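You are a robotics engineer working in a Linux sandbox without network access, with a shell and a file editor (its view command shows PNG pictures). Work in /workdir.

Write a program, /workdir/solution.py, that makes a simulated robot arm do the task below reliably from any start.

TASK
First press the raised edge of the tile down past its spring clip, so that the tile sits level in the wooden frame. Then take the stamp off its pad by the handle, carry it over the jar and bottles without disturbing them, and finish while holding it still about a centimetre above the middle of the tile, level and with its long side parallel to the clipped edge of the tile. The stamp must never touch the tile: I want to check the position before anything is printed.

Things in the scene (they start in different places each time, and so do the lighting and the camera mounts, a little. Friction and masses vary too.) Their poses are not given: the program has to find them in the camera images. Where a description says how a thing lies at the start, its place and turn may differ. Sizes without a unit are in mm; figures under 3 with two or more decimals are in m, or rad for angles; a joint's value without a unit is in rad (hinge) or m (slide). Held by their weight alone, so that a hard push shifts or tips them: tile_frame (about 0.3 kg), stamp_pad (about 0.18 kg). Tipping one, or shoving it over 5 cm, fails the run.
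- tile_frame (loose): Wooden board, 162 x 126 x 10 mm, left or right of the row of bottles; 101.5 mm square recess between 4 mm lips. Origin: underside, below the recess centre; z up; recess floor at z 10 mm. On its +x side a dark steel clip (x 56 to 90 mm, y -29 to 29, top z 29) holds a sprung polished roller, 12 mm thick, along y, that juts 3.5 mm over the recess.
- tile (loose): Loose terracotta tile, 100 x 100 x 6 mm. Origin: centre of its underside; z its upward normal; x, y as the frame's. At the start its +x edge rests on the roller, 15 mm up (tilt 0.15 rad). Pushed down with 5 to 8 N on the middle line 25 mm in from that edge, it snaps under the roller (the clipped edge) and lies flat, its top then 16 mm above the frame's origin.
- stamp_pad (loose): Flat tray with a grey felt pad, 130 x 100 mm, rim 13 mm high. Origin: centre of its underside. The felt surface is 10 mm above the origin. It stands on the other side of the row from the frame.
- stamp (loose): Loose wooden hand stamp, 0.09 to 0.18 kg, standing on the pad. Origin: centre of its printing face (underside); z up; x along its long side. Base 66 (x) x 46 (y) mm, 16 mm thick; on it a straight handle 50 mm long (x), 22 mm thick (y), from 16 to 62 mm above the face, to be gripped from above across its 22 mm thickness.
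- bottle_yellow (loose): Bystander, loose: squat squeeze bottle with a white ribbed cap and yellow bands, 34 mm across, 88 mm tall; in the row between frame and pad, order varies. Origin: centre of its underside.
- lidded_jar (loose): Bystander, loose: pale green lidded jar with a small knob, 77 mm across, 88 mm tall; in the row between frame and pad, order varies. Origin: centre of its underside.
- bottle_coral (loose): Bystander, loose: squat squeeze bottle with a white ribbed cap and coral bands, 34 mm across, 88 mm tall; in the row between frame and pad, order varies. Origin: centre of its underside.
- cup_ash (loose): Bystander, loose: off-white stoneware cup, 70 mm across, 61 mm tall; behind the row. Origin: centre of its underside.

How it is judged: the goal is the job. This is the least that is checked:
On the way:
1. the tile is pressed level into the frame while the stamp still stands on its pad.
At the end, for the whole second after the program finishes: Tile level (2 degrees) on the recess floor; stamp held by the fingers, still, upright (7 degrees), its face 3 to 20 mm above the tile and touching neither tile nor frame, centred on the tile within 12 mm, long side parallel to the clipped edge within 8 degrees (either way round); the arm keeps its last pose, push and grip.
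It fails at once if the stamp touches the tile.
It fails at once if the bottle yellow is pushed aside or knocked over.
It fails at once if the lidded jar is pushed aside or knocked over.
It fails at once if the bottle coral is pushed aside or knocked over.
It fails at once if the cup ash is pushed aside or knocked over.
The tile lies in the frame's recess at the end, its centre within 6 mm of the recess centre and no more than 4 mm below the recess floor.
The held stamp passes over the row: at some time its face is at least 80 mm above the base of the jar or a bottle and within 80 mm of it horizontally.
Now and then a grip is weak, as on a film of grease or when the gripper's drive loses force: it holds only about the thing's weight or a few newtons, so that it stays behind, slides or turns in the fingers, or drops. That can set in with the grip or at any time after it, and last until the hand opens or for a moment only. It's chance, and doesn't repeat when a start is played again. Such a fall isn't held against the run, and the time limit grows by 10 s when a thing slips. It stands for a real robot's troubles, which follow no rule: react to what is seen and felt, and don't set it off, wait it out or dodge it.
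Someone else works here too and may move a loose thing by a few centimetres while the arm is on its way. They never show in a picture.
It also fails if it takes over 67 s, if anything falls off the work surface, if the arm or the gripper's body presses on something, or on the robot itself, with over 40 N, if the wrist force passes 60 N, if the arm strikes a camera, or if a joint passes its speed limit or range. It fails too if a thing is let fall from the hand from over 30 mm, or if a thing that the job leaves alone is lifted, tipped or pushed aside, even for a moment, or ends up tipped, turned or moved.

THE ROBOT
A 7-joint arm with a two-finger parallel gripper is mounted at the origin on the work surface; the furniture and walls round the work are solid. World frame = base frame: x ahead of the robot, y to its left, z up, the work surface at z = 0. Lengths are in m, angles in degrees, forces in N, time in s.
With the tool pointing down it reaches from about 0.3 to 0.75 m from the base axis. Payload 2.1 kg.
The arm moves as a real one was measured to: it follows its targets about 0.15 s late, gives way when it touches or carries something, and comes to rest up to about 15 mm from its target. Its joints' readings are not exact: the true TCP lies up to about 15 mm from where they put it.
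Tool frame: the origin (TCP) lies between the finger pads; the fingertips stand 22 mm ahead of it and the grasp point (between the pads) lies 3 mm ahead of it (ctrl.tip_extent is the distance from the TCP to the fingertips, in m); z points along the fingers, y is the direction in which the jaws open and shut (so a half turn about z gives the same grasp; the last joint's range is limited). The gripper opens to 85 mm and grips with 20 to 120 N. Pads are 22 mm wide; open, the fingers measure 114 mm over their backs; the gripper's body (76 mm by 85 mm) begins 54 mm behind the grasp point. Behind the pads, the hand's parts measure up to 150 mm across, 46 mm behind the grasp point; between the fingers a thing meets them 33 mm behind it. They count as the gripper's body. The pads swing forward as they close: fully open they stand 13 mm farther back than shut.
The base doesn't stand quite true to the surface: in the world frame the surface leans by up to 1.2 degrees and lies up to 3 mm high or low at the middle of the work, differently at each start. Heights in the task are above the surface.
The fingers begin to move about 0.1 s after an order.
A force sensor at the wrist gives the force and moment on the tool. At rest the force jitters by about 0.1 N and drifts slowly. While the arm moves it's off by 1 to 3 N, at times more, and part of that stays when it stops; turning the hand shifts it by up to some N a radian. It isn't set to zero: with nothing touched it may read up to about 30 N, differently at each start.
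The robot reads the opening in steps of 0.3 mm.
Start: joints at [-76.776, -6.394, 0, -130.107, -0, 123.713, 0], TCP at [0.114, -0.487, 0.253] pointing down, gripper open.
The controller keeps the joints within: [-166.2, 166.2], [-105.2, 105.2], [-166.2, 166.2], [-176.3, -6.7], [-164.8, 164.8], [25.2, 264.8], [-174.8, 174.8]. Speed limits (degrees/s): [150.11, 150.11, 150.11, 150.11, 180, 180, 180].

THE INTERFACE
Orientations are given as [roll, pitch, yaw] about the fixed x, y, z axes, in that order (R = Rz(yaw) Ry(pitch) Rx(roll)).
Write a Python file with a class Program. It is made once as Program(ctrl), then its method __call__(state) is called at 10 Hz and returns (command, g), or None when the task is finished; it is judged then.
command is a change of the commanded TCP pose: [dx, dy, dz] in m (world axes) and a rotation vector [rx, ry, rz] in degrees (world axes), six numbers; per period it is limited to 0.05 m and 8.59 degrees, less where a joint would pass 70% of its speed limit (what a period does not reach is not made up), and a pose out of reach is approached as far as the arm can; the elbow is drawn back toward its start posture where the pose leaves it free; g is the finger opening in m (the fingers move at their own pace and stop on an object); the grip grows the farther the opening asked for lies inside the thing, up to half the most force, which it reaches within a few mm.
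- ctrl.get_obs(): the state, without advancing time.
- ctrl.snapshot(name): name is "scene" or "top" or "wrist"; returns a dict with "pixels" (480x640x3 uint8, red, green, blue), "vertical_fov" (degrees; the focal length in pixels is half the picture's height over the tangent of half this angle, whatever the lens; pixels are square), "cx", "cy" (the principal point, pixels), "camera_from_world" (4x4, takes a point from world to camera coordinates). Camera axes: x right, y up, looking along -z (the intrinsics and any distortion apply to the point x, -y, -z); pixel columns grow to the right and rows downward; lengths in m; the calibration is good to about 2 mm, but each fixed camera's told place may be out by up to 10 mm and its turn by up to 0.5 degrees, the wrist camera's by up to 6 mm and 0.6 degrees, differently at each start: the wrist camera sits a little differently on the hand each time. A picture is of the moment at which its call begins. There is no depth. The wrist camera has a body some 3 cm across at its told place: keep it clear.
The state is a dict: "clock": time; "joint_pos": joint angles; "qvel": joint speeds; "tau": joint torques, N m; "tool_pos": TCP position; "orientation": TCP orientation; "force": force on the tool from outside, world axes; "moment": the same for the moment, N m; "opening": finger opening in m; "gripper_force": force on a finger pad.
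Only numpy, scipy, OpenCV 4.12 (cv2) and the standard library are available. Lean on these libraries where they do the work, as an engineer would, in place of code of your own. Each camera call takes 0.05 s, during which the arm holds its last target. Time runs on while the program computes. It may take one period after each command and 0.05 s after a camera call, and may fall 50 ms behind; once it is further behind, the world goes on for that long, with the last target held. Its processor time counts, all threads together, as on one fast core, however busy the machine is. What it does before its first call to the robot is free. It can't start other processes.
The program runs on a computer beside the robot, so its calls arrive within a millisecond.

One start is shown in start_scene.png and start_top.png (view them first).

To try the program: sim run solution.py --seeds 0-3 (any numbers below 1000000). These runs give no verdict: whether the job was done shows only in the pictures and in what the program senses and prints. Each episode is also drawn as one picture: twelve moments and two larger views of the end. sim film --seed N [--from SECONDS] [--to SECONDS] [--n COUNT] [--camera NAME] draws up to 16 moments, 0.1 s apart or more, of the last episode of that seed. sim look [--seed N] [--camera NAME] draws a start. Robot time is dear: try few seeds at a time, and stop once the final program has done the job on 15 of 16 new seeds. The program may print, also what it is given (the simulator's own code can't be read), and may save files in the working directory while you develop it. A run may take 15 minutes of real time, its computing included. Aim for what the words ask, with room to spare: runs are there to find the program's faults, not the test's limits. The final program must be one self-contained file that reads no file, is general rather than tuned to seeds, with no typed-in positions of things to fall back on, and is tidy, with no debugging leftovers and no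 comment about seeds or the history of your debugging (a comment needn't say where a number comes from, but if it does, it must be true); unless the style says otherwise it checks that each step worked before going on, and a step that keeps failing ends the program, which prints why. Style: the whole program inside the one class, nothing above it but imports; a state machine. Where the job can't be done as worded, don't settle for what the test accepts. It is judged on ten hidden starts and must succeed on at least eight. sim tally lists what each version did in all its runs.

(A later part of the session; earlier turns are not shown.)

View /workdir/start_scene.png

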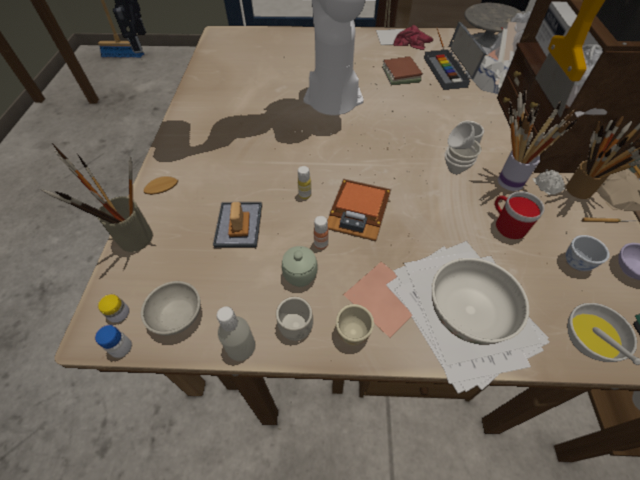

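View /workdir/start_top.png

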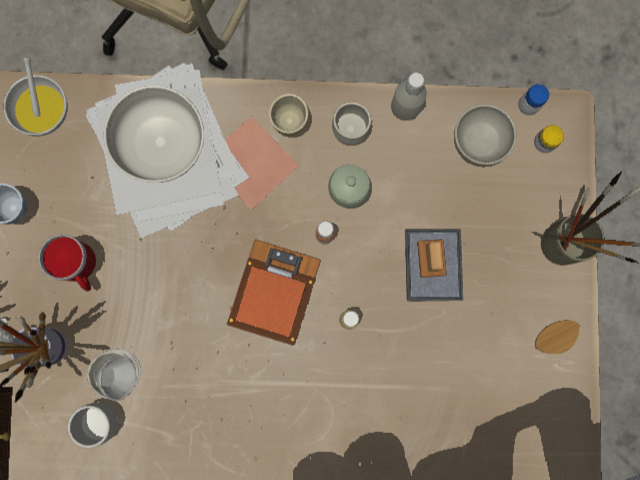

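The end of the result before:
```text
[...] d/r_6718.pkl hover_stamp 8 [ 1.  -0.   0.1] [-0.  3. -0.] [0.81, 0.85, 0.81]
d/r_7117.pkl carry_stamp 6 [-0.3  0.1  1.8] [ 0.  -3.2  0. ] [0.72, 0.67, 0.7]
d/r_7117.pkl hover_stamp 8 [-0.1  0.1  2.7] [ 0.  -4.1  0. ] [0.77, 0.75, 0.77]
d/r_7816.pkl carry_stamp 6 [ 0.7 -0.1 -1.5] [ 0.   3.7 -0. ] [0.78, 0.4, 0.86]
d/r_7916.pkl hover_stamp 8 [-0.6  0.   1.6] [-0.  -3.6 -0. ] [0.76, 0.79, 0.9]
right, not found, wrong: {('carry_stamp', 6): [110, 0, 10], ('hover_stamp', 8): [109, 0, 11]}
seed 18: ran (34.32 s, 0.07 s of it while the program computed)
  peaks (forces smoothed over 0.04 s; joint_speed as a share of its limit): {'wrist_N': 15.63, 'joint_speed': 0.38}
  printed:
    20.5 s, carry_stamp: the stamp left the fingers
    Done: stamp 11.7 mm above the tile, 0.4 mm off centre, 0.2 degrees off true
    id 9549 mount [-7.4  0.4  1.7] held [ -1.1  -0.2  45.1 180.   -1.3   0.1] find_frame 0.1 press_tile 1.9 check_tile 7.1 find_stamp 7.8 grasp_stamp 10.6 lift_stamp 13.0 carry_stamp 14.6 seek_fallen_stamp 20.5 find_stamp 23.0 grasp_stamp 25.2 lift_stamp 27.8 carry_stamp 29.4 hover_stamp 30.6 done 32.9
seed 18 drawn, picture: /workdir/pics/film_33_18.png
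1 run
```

```bash
cd /workdir; sim run solution.py --seeds 500-507 | grep -v printed
```

```text
seed 500: ran (23.4 s, 0.05 s of it while the program computed)
  peaks (forces smoothed over 0.04 s; joint_speed as a share of its limit): {'wrist_N': 15.52, 'joint_speed': 0.37}
    Done: stamp 11.2 mm above the tile, 1.5 mm off centre, 0.5 degrees off true
seed 501: ran (21.37 s, 0.07 s of it while the program computed)
  peaks (forces smoothed over 0.04 s; joint_speed as a share of its limit): {'wrist_N': 13.9, 'joint_speed': 0.3}
    Done: stamp 11.4 mm above the tile, 1.3 mm off centre, 0.5 degrees off true
seed 502: ran (21.18 s, 0.08 s of it while the program computed)
  peaks (forces smoothed over 0.04 s; joint_speed as a share of its limit): {'wrist_N': 13.8, 'joint_speed': 0.54}
    Done: stamp 11.0 mm above the tile, 1.2 mm off centre, 0.5 degrees off true
seed 503: ran (21.61 s, 0.06 s of it while the program computed)
  peaks (forces smoothed over 0.04 s; joint_speed as a share of its limit): {'wrist_N': 17.51, 'joint_speed': 0.53}
    Done: stamp 11.7 mm above the tile, 0.6 mm off centre, 0.3 degrees off true
seed 504: ran (22.77 s, 0.07 s of it while the program computed)
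  peaks (forces smoothed over 0.04 s; joint_speed as a share of its limit): {'wrist_N': 16.38, 'joint_speed': 0.52}
    Done: stamp 11.3 mm above the tile, 0.2 mm off centre, 0.2 degrees off true
seed 505: ran (22.27 s, 0.07 s of it while the program computed)
  peaks (forces smoothed over 0.04 s; joint_speed as a share of its limit): {'wrist_N': 17.25, 'joint_speed': 0.34}
    Done: stamp 11.4 mm above the tile, 1.1 mm off centre, 0.1 degrees off true
seed 506: ran (21.31 s, 0.06 s of it while the program computed)
  peaks (forces smoothed over 0.04 s; joint_speed as a share of its limit): {'wrist_N': 15.82, 'joint_speed': 0.54}
    Done: stamp 11.6 mm above the tile, 1.1 mm off centre, 0.4 degrees off true
seed 507: ran (20.97 s, 0.07 s of it while the program computed)
  peaks (forces smoothed over 0.04 s; joint_speed as a share of its limit): {'wrist_N': 15.7, 'joint_speed': 0.53}
    Done: stamp 11.1 mm above the tile, 0.7 mm off centre, 0.3 degrees off true
seed 500 drawn, picture: /workdir/pics/film_41_500.png
seed 501 drawn, picture: /workdir/pics/film_41_501.png
seed 502 drawn, picture: /workdir/pics/film_41_502.png
seed 503 drawn, picture: /workdir/pics/film_41_503.png
seed 504 drawn, picture: /workdir/pics/film_41_504.png
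seed 505 drawn, picture: /workdir/pics/film_41_505.png
seed 506 drawn, picture: /workdir/pics/film_41_506.png
seed 507 drawn, picture: /workdir/pics/film_41_507.png
8 run
```

```bash
cd /workdir; sim run solution.py --seeds 508-515 | grep -v -e printed -e drawn; python3 - <<'E'
import cv2,glob,numpy as np
F=[cv2.imread(glob.glob(f'pics/film_*_{s}.png')[0]) for s in range(500,516)]
W=[cv2.resize(f[675:,:600],(480,360)) for f in F]
cv2.imwrite('m1.png',np.vstack([np.hstack(W[i:i+4]) for i in range(0,16,4)]))
c=lambda a:cv2.resize(a[50:180,30:270],None,fx=2,fy=2,interpolation=cv2.INTER_CUBIC)
S=[np.hstack([c(f[:225,:300]),c(f[450:675,900:])]) for f in F]
cv2.imwrite('m2.png',np.vstack([np.hstack(S[i:i+2]) for i in range(0,16,2)]))
E
```

View /workdir/m1.png

View /workdir/m2.png

```text
seed 508: ran (20.3 s, 0.05 s of it while the program computed)
  peaks (forces smoothed over 0.04 s; joint_speed as a share of its limit): {'wrist_N': 16.53, 'joint_speed': 0.36}
    Done: stamp 11.3 mm above the tile, 0.6 mm off centre, 0.4 degrees off true
seed 509: ran (21.62 s, 0.07 s of it while the program computed)
  peaks (forces smoothed over 0.04 s; joint_speed as a share of its limit): {'wrist_N': 15.73, 'joint_speed': 0.54}
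    Done: stamp 11.6 mm above the tile, 1.4 mm off centre, 0.7 degrees off true
seed 510: ran (21.42 s, 0.07 s of it while the program computed)
  peaks (forces smoothed over 0.04 s; joint_speed as a share of its limit): {'wrist_N': 13.96, 'joint_speed': 0.37}
    Done: stamp 11.3 mm above the tile, 1.4 mm off centre, 0.4 degrees off true
seed 511: ran (22.46 s, 0.06 s of it while the program computed)
  peaks (forces smoothed over 0.04 s; joint_speed as a share of its limit): {'wrist_N': 15.08, 'joint_speed': 0.37}
    Done: stamp 11.4 mm above the tile, 1.4 mm off centre, 0.4 degrees off true
seed 512: ran (20.51 s, 0.06 s of it while the program computed)
  peaks (forces smoothed over 0.04 s; joint_speed as a share of its limit): {'wrist_N': 13.96, 'joint_speed': 0.52}
    Done: stamp 11.2 mm above the tile, 0.8 mm off centre, 0.1 degrees off true
seed 513: ran (22.35 s, 0.05 s of it while the program computed)
  peaks (forces smoothed over 0.04 s; joint_speed as a share of its limit): {'wrist_N': 16.12, 'joint_speed': 0.36}
    Done: stamp 11.4 mm above the tile, 0.6 mm off centre, 0.1 degrees off true
seed 514: ran (22.75 s, 0.05 s of it while the program computed)
  peaks (forces smoothed over 0.04 s; joint_speed as a share of its limit): {'wrist_N': 15.01, 'joint_speed': 0.37}
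    Done: stamp 11.6 mm above the tile, 0.9 mm off centre, 0.1 degrees off true
seed 515: ran (20.97 s, 0.07 s of it while the program computed)
  peaks (forces smoothed over 0.04 s; joint_speed as a share of its limit): {'wrist_N': 15.99, 'joint_speed': 0.3}
    Done: stamp 11.2 mm above the tile, 0.7 mm off centre, 0.2 degrees off true
8 run
```

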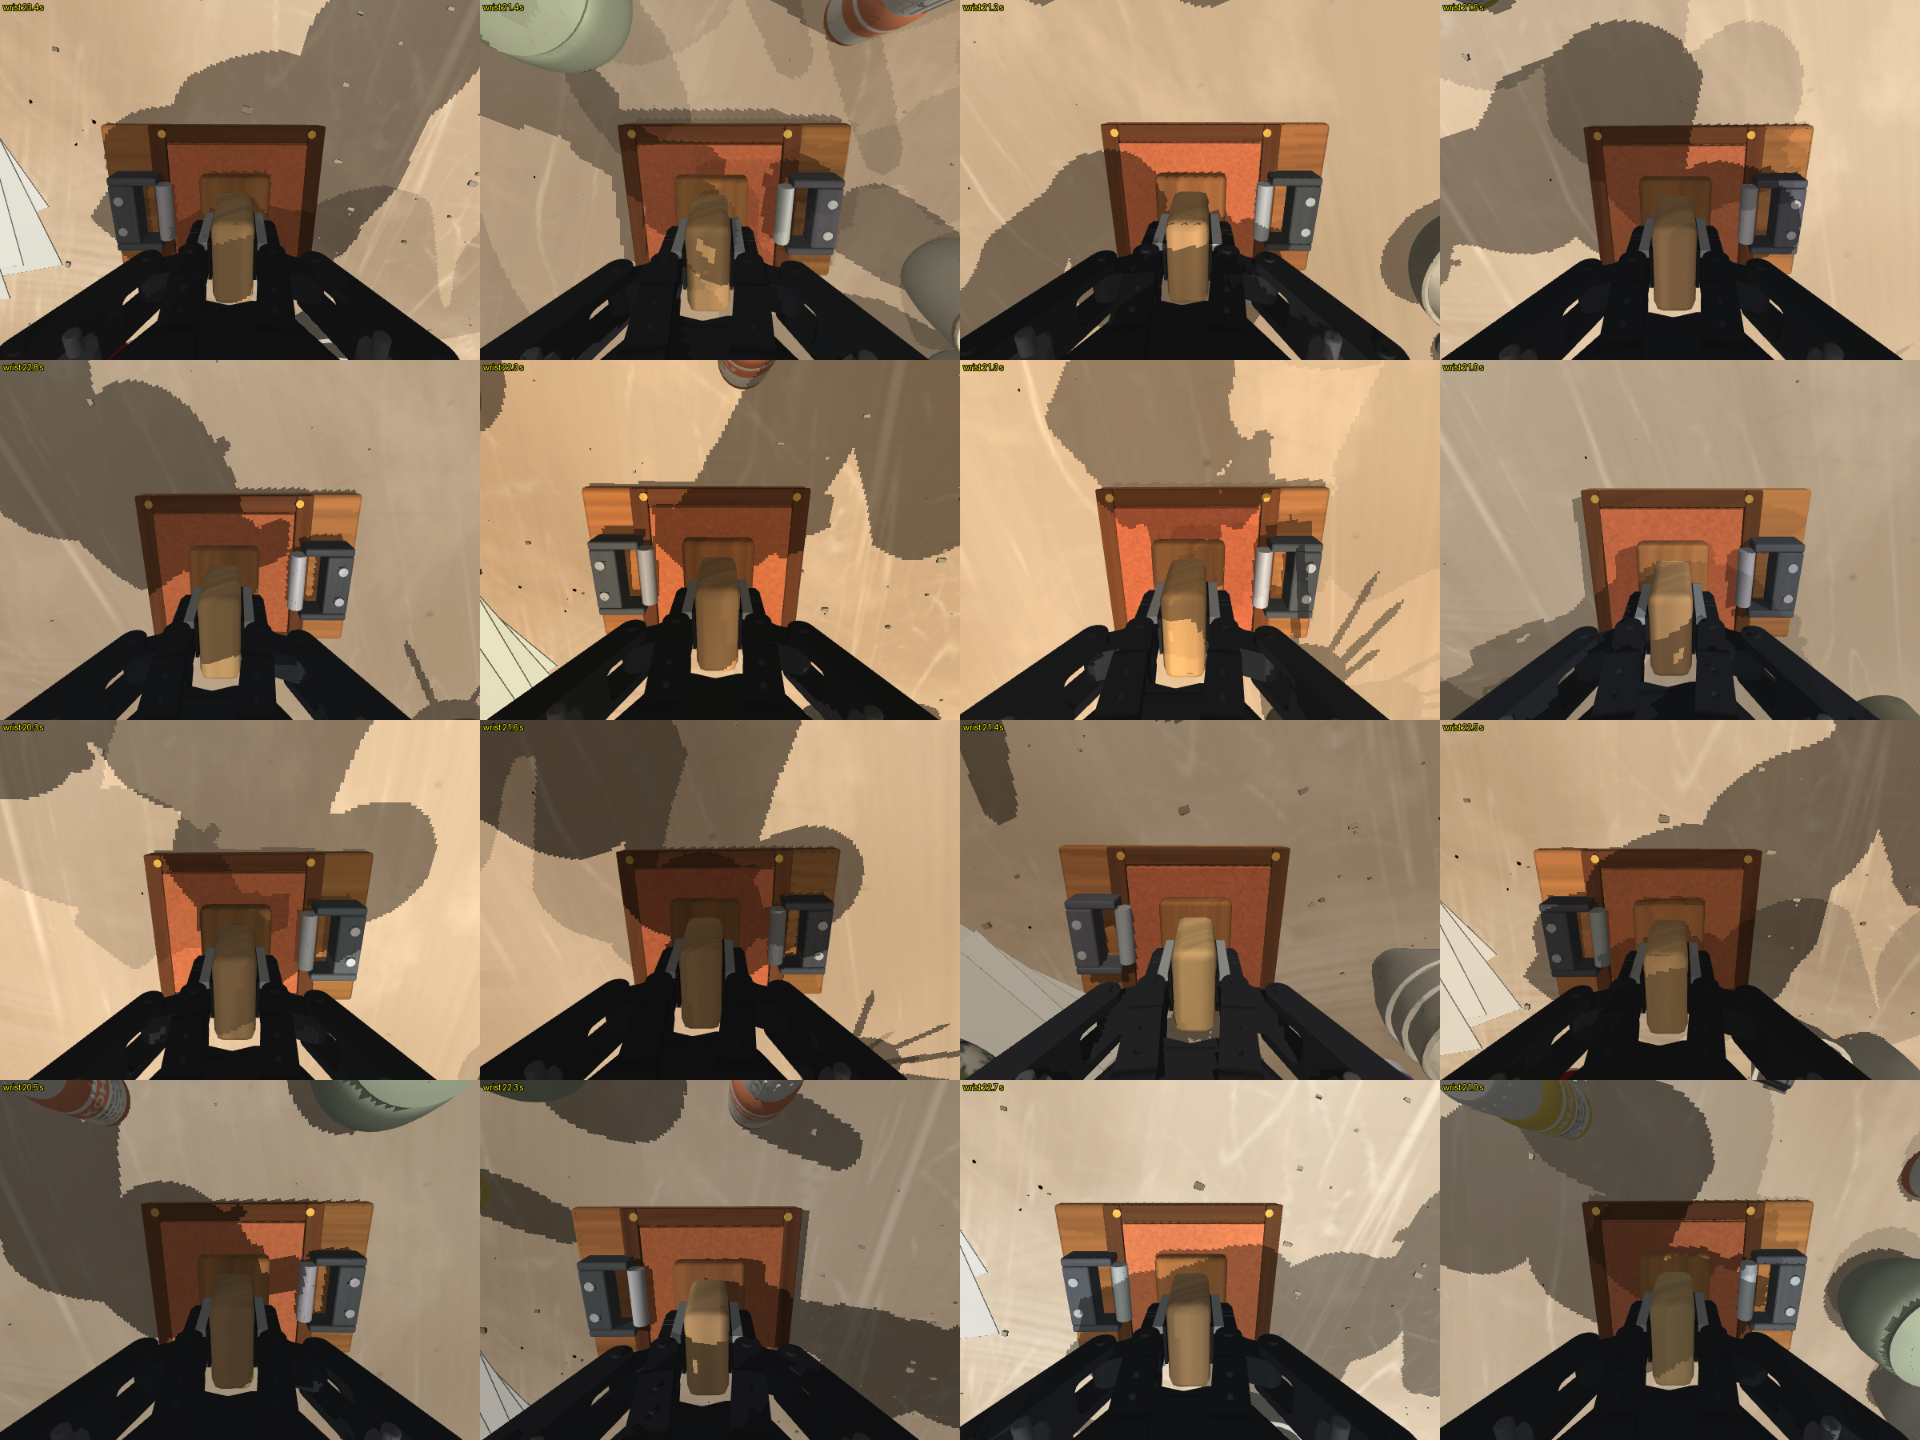

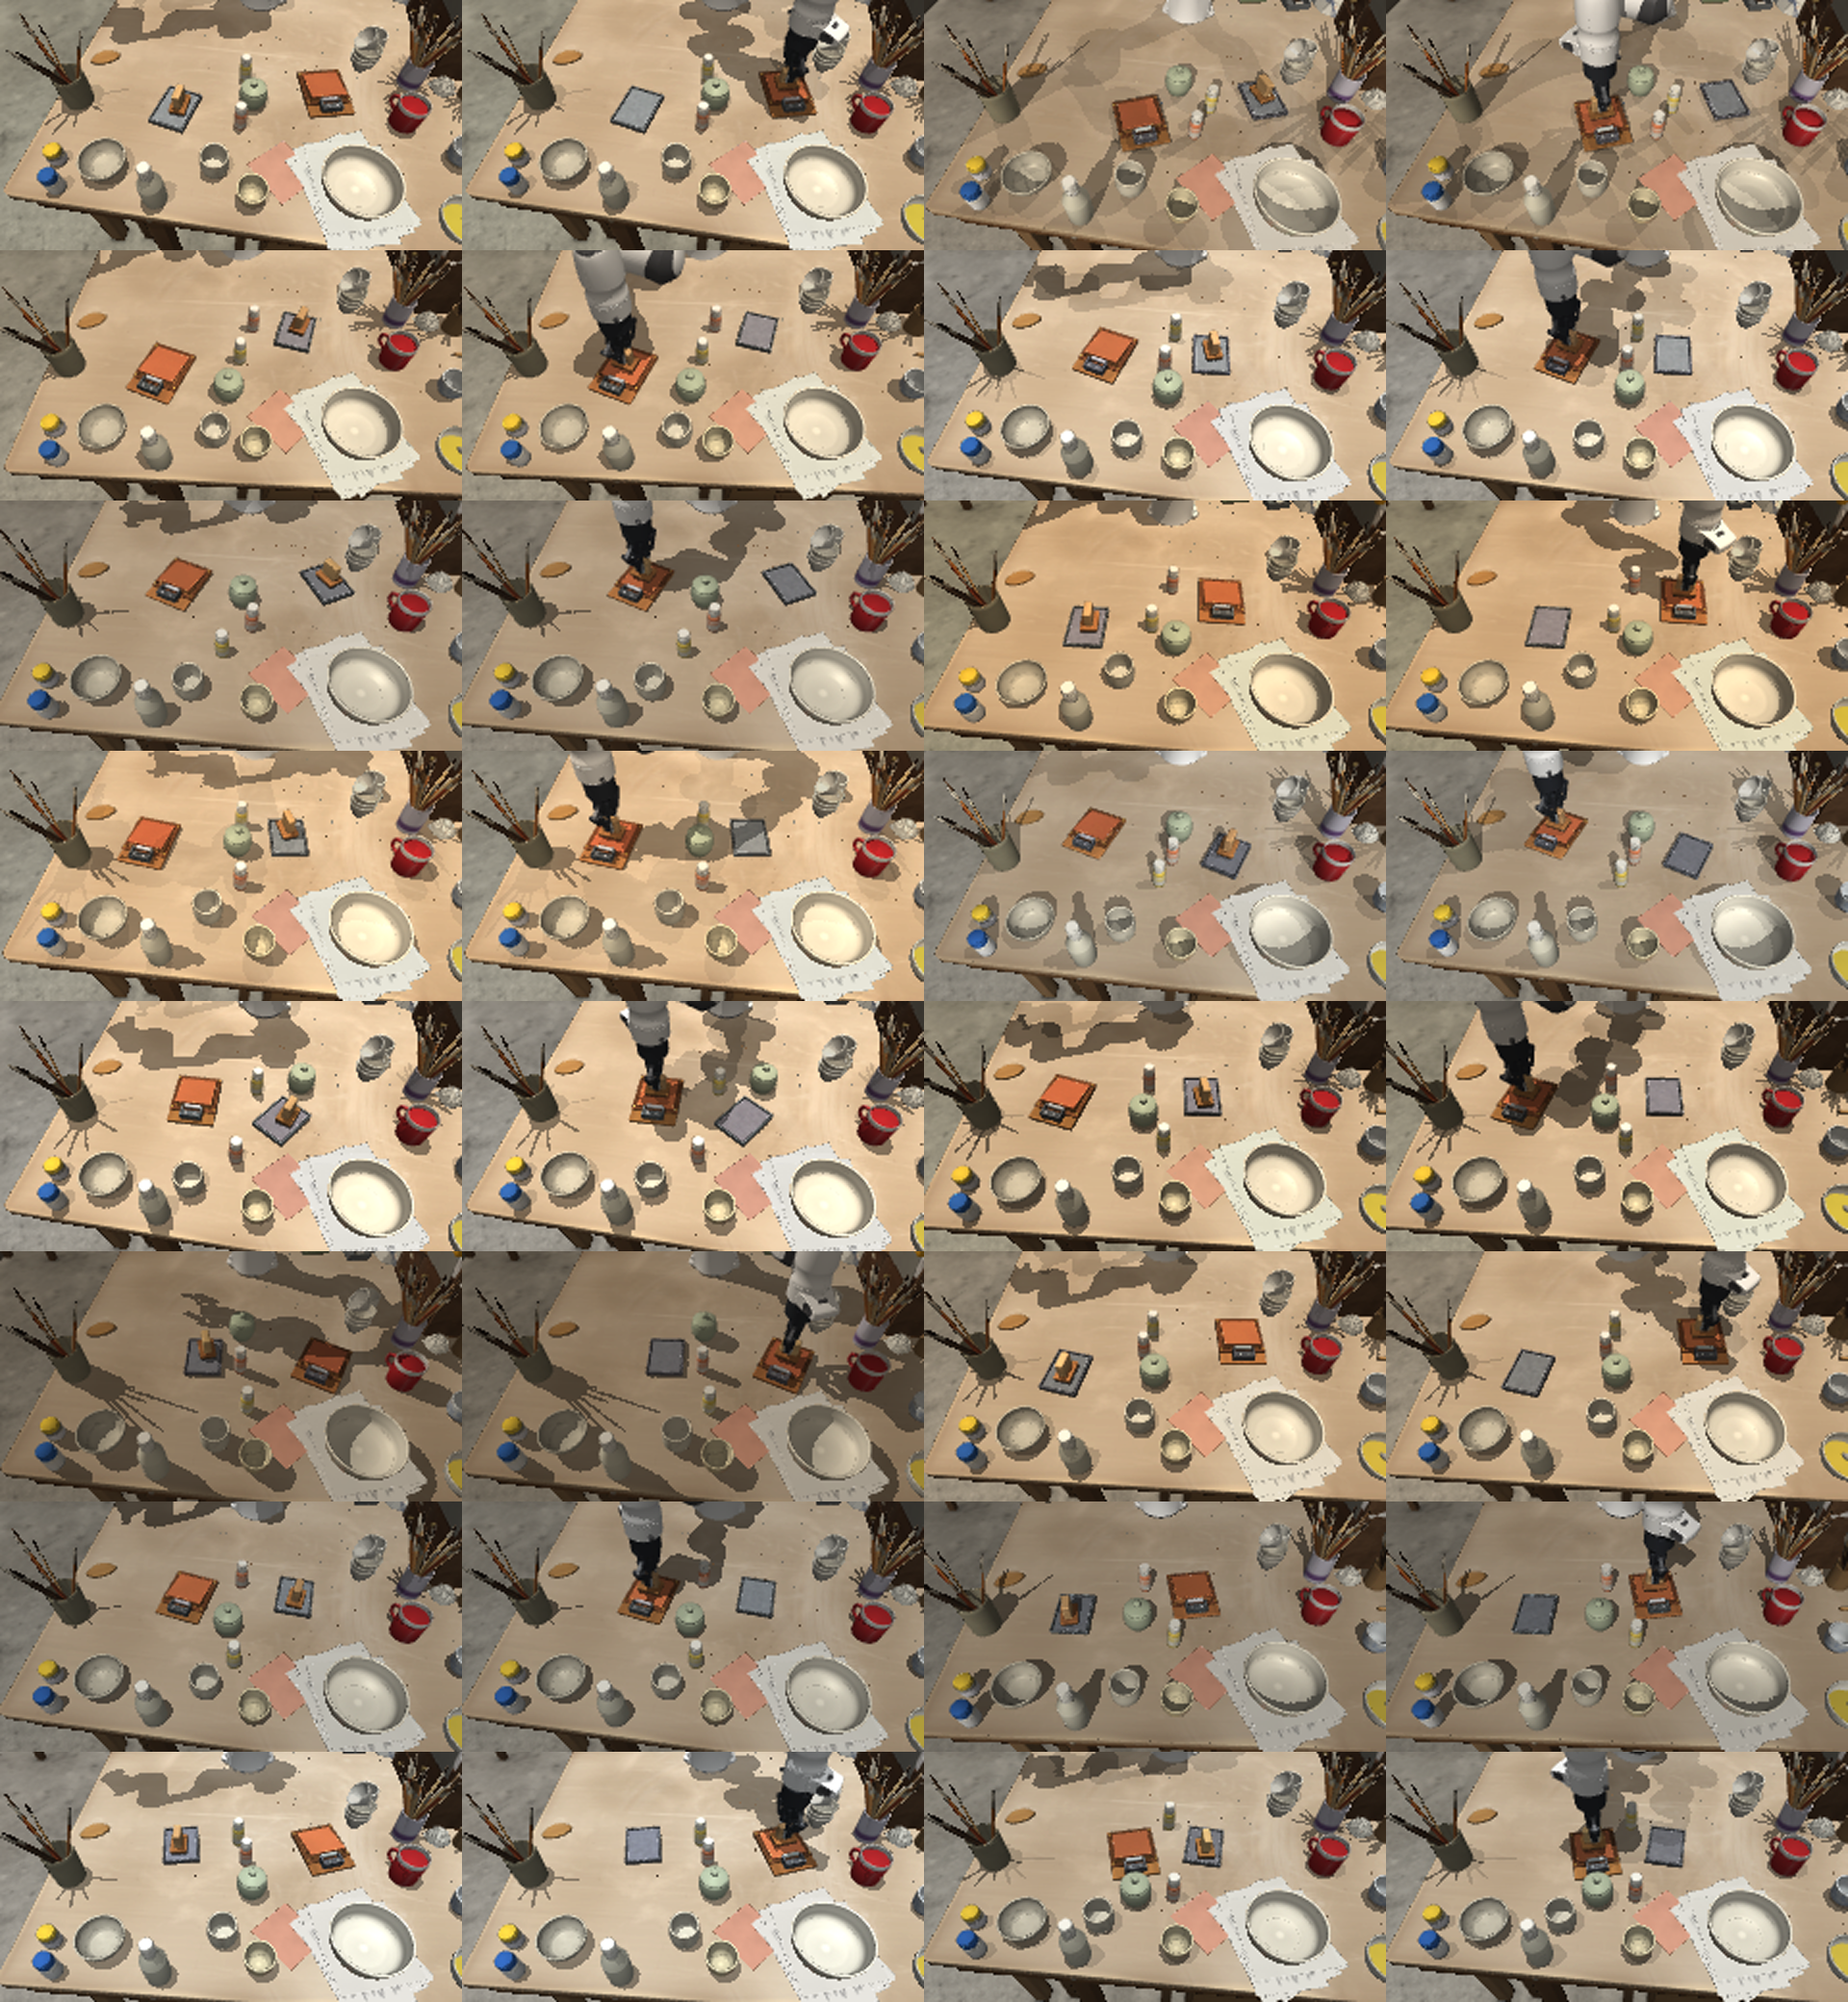

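```bash
cd /workdir; sim tally; grep -nE "seed|pickle|open\(|debug" solution.py; head -12 solution.py; wc -l solution.py; mkdir -p scratch; mv d probe*.py i[123].py dev.py *.txt m[12].png audit.py feat.py fit.py lg.py lines.py off.py pert*.py rep.py show2.py t1.py tune.py vis.py scratch/; ls
```

```text
versions 1-3: 5 runs
version 4, dev.py: 2 runs, on seeds 0,3; peak wrist force 14 N, highest fall 0 mm, largest shift of a thing to be left alone 1 mm
version 5, dev.py: 4 runs, on seeds 4-7; peak wrist force 15 N, highest fall 0 mm, largest shift of a thing to be left alone 1 mm
version 6, dev.py: 8 runs, on seeds 7-14; peak wrist force 15 N, highest fall 0 mm, largest shift of a thing to be left alone 1 mm
version 7, i1.py: 1 runs, on seeds 15; peak wrist force 15 N, highest fall 0 mm, largest shift of a thing to be left alone 2 mm
version 8, i2.py: 1 runs, on seeds 8; peak wrist force 15 N, highest fall 100 mm, largest shift of a thing to be left alone 12 mm
version 9, i3.py: 1 runs, on seeds 20; peak wrist force 15 N, highest fall 80 mm, largest shift of a thing to be left alone 2 mm
version 10, i2.py: 1 runs, on seeds 18; peak wrist force 16 N, highest fall 101 mm, largest shift of a thing to be left alone 13 mm
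version 11, dev.py: 7 runs, on seeds 17,21,23-25,27,30; peak wrist force 16 N, highest fall 0 mm, largest shift of a thing to be left alone 1 mm
version 12, i2.py: 1 runs, on seeds 18; peak wrist force 15 N, highest fall 89 mm, largest shift of a thing to be left alone 0 mm
version 13, i2.py: 1 runs, on seeds 18; peak wrist force 16 N, highest fall 3 mm, largest shift of a thing to be left alone 2 mm
version 14, i2.py: 1 runs, on seeds 18; peak wrist force 16 N, highest fall 6 mm, largest shift of a thing to be left alone 1 mm
version 15, solution.py as it stands: 16 runs, on seeds 500-515; peak wrist force 18 N, highest fall 0 mm, largest shift of a thing to be left alone 2 mm
import itertools
from collections import deque
from types import SimpleNamespace

import cv2
import numpy as np
from scipy.optimize import least_squares
from scipy.spatial.transform import Rotation


class Program:
    """Press the tile into its frame, then hold the stamp a centimetre above it.
705 solution.py
pics
scratch
solution.py
start_scene.png
start_top.png
```

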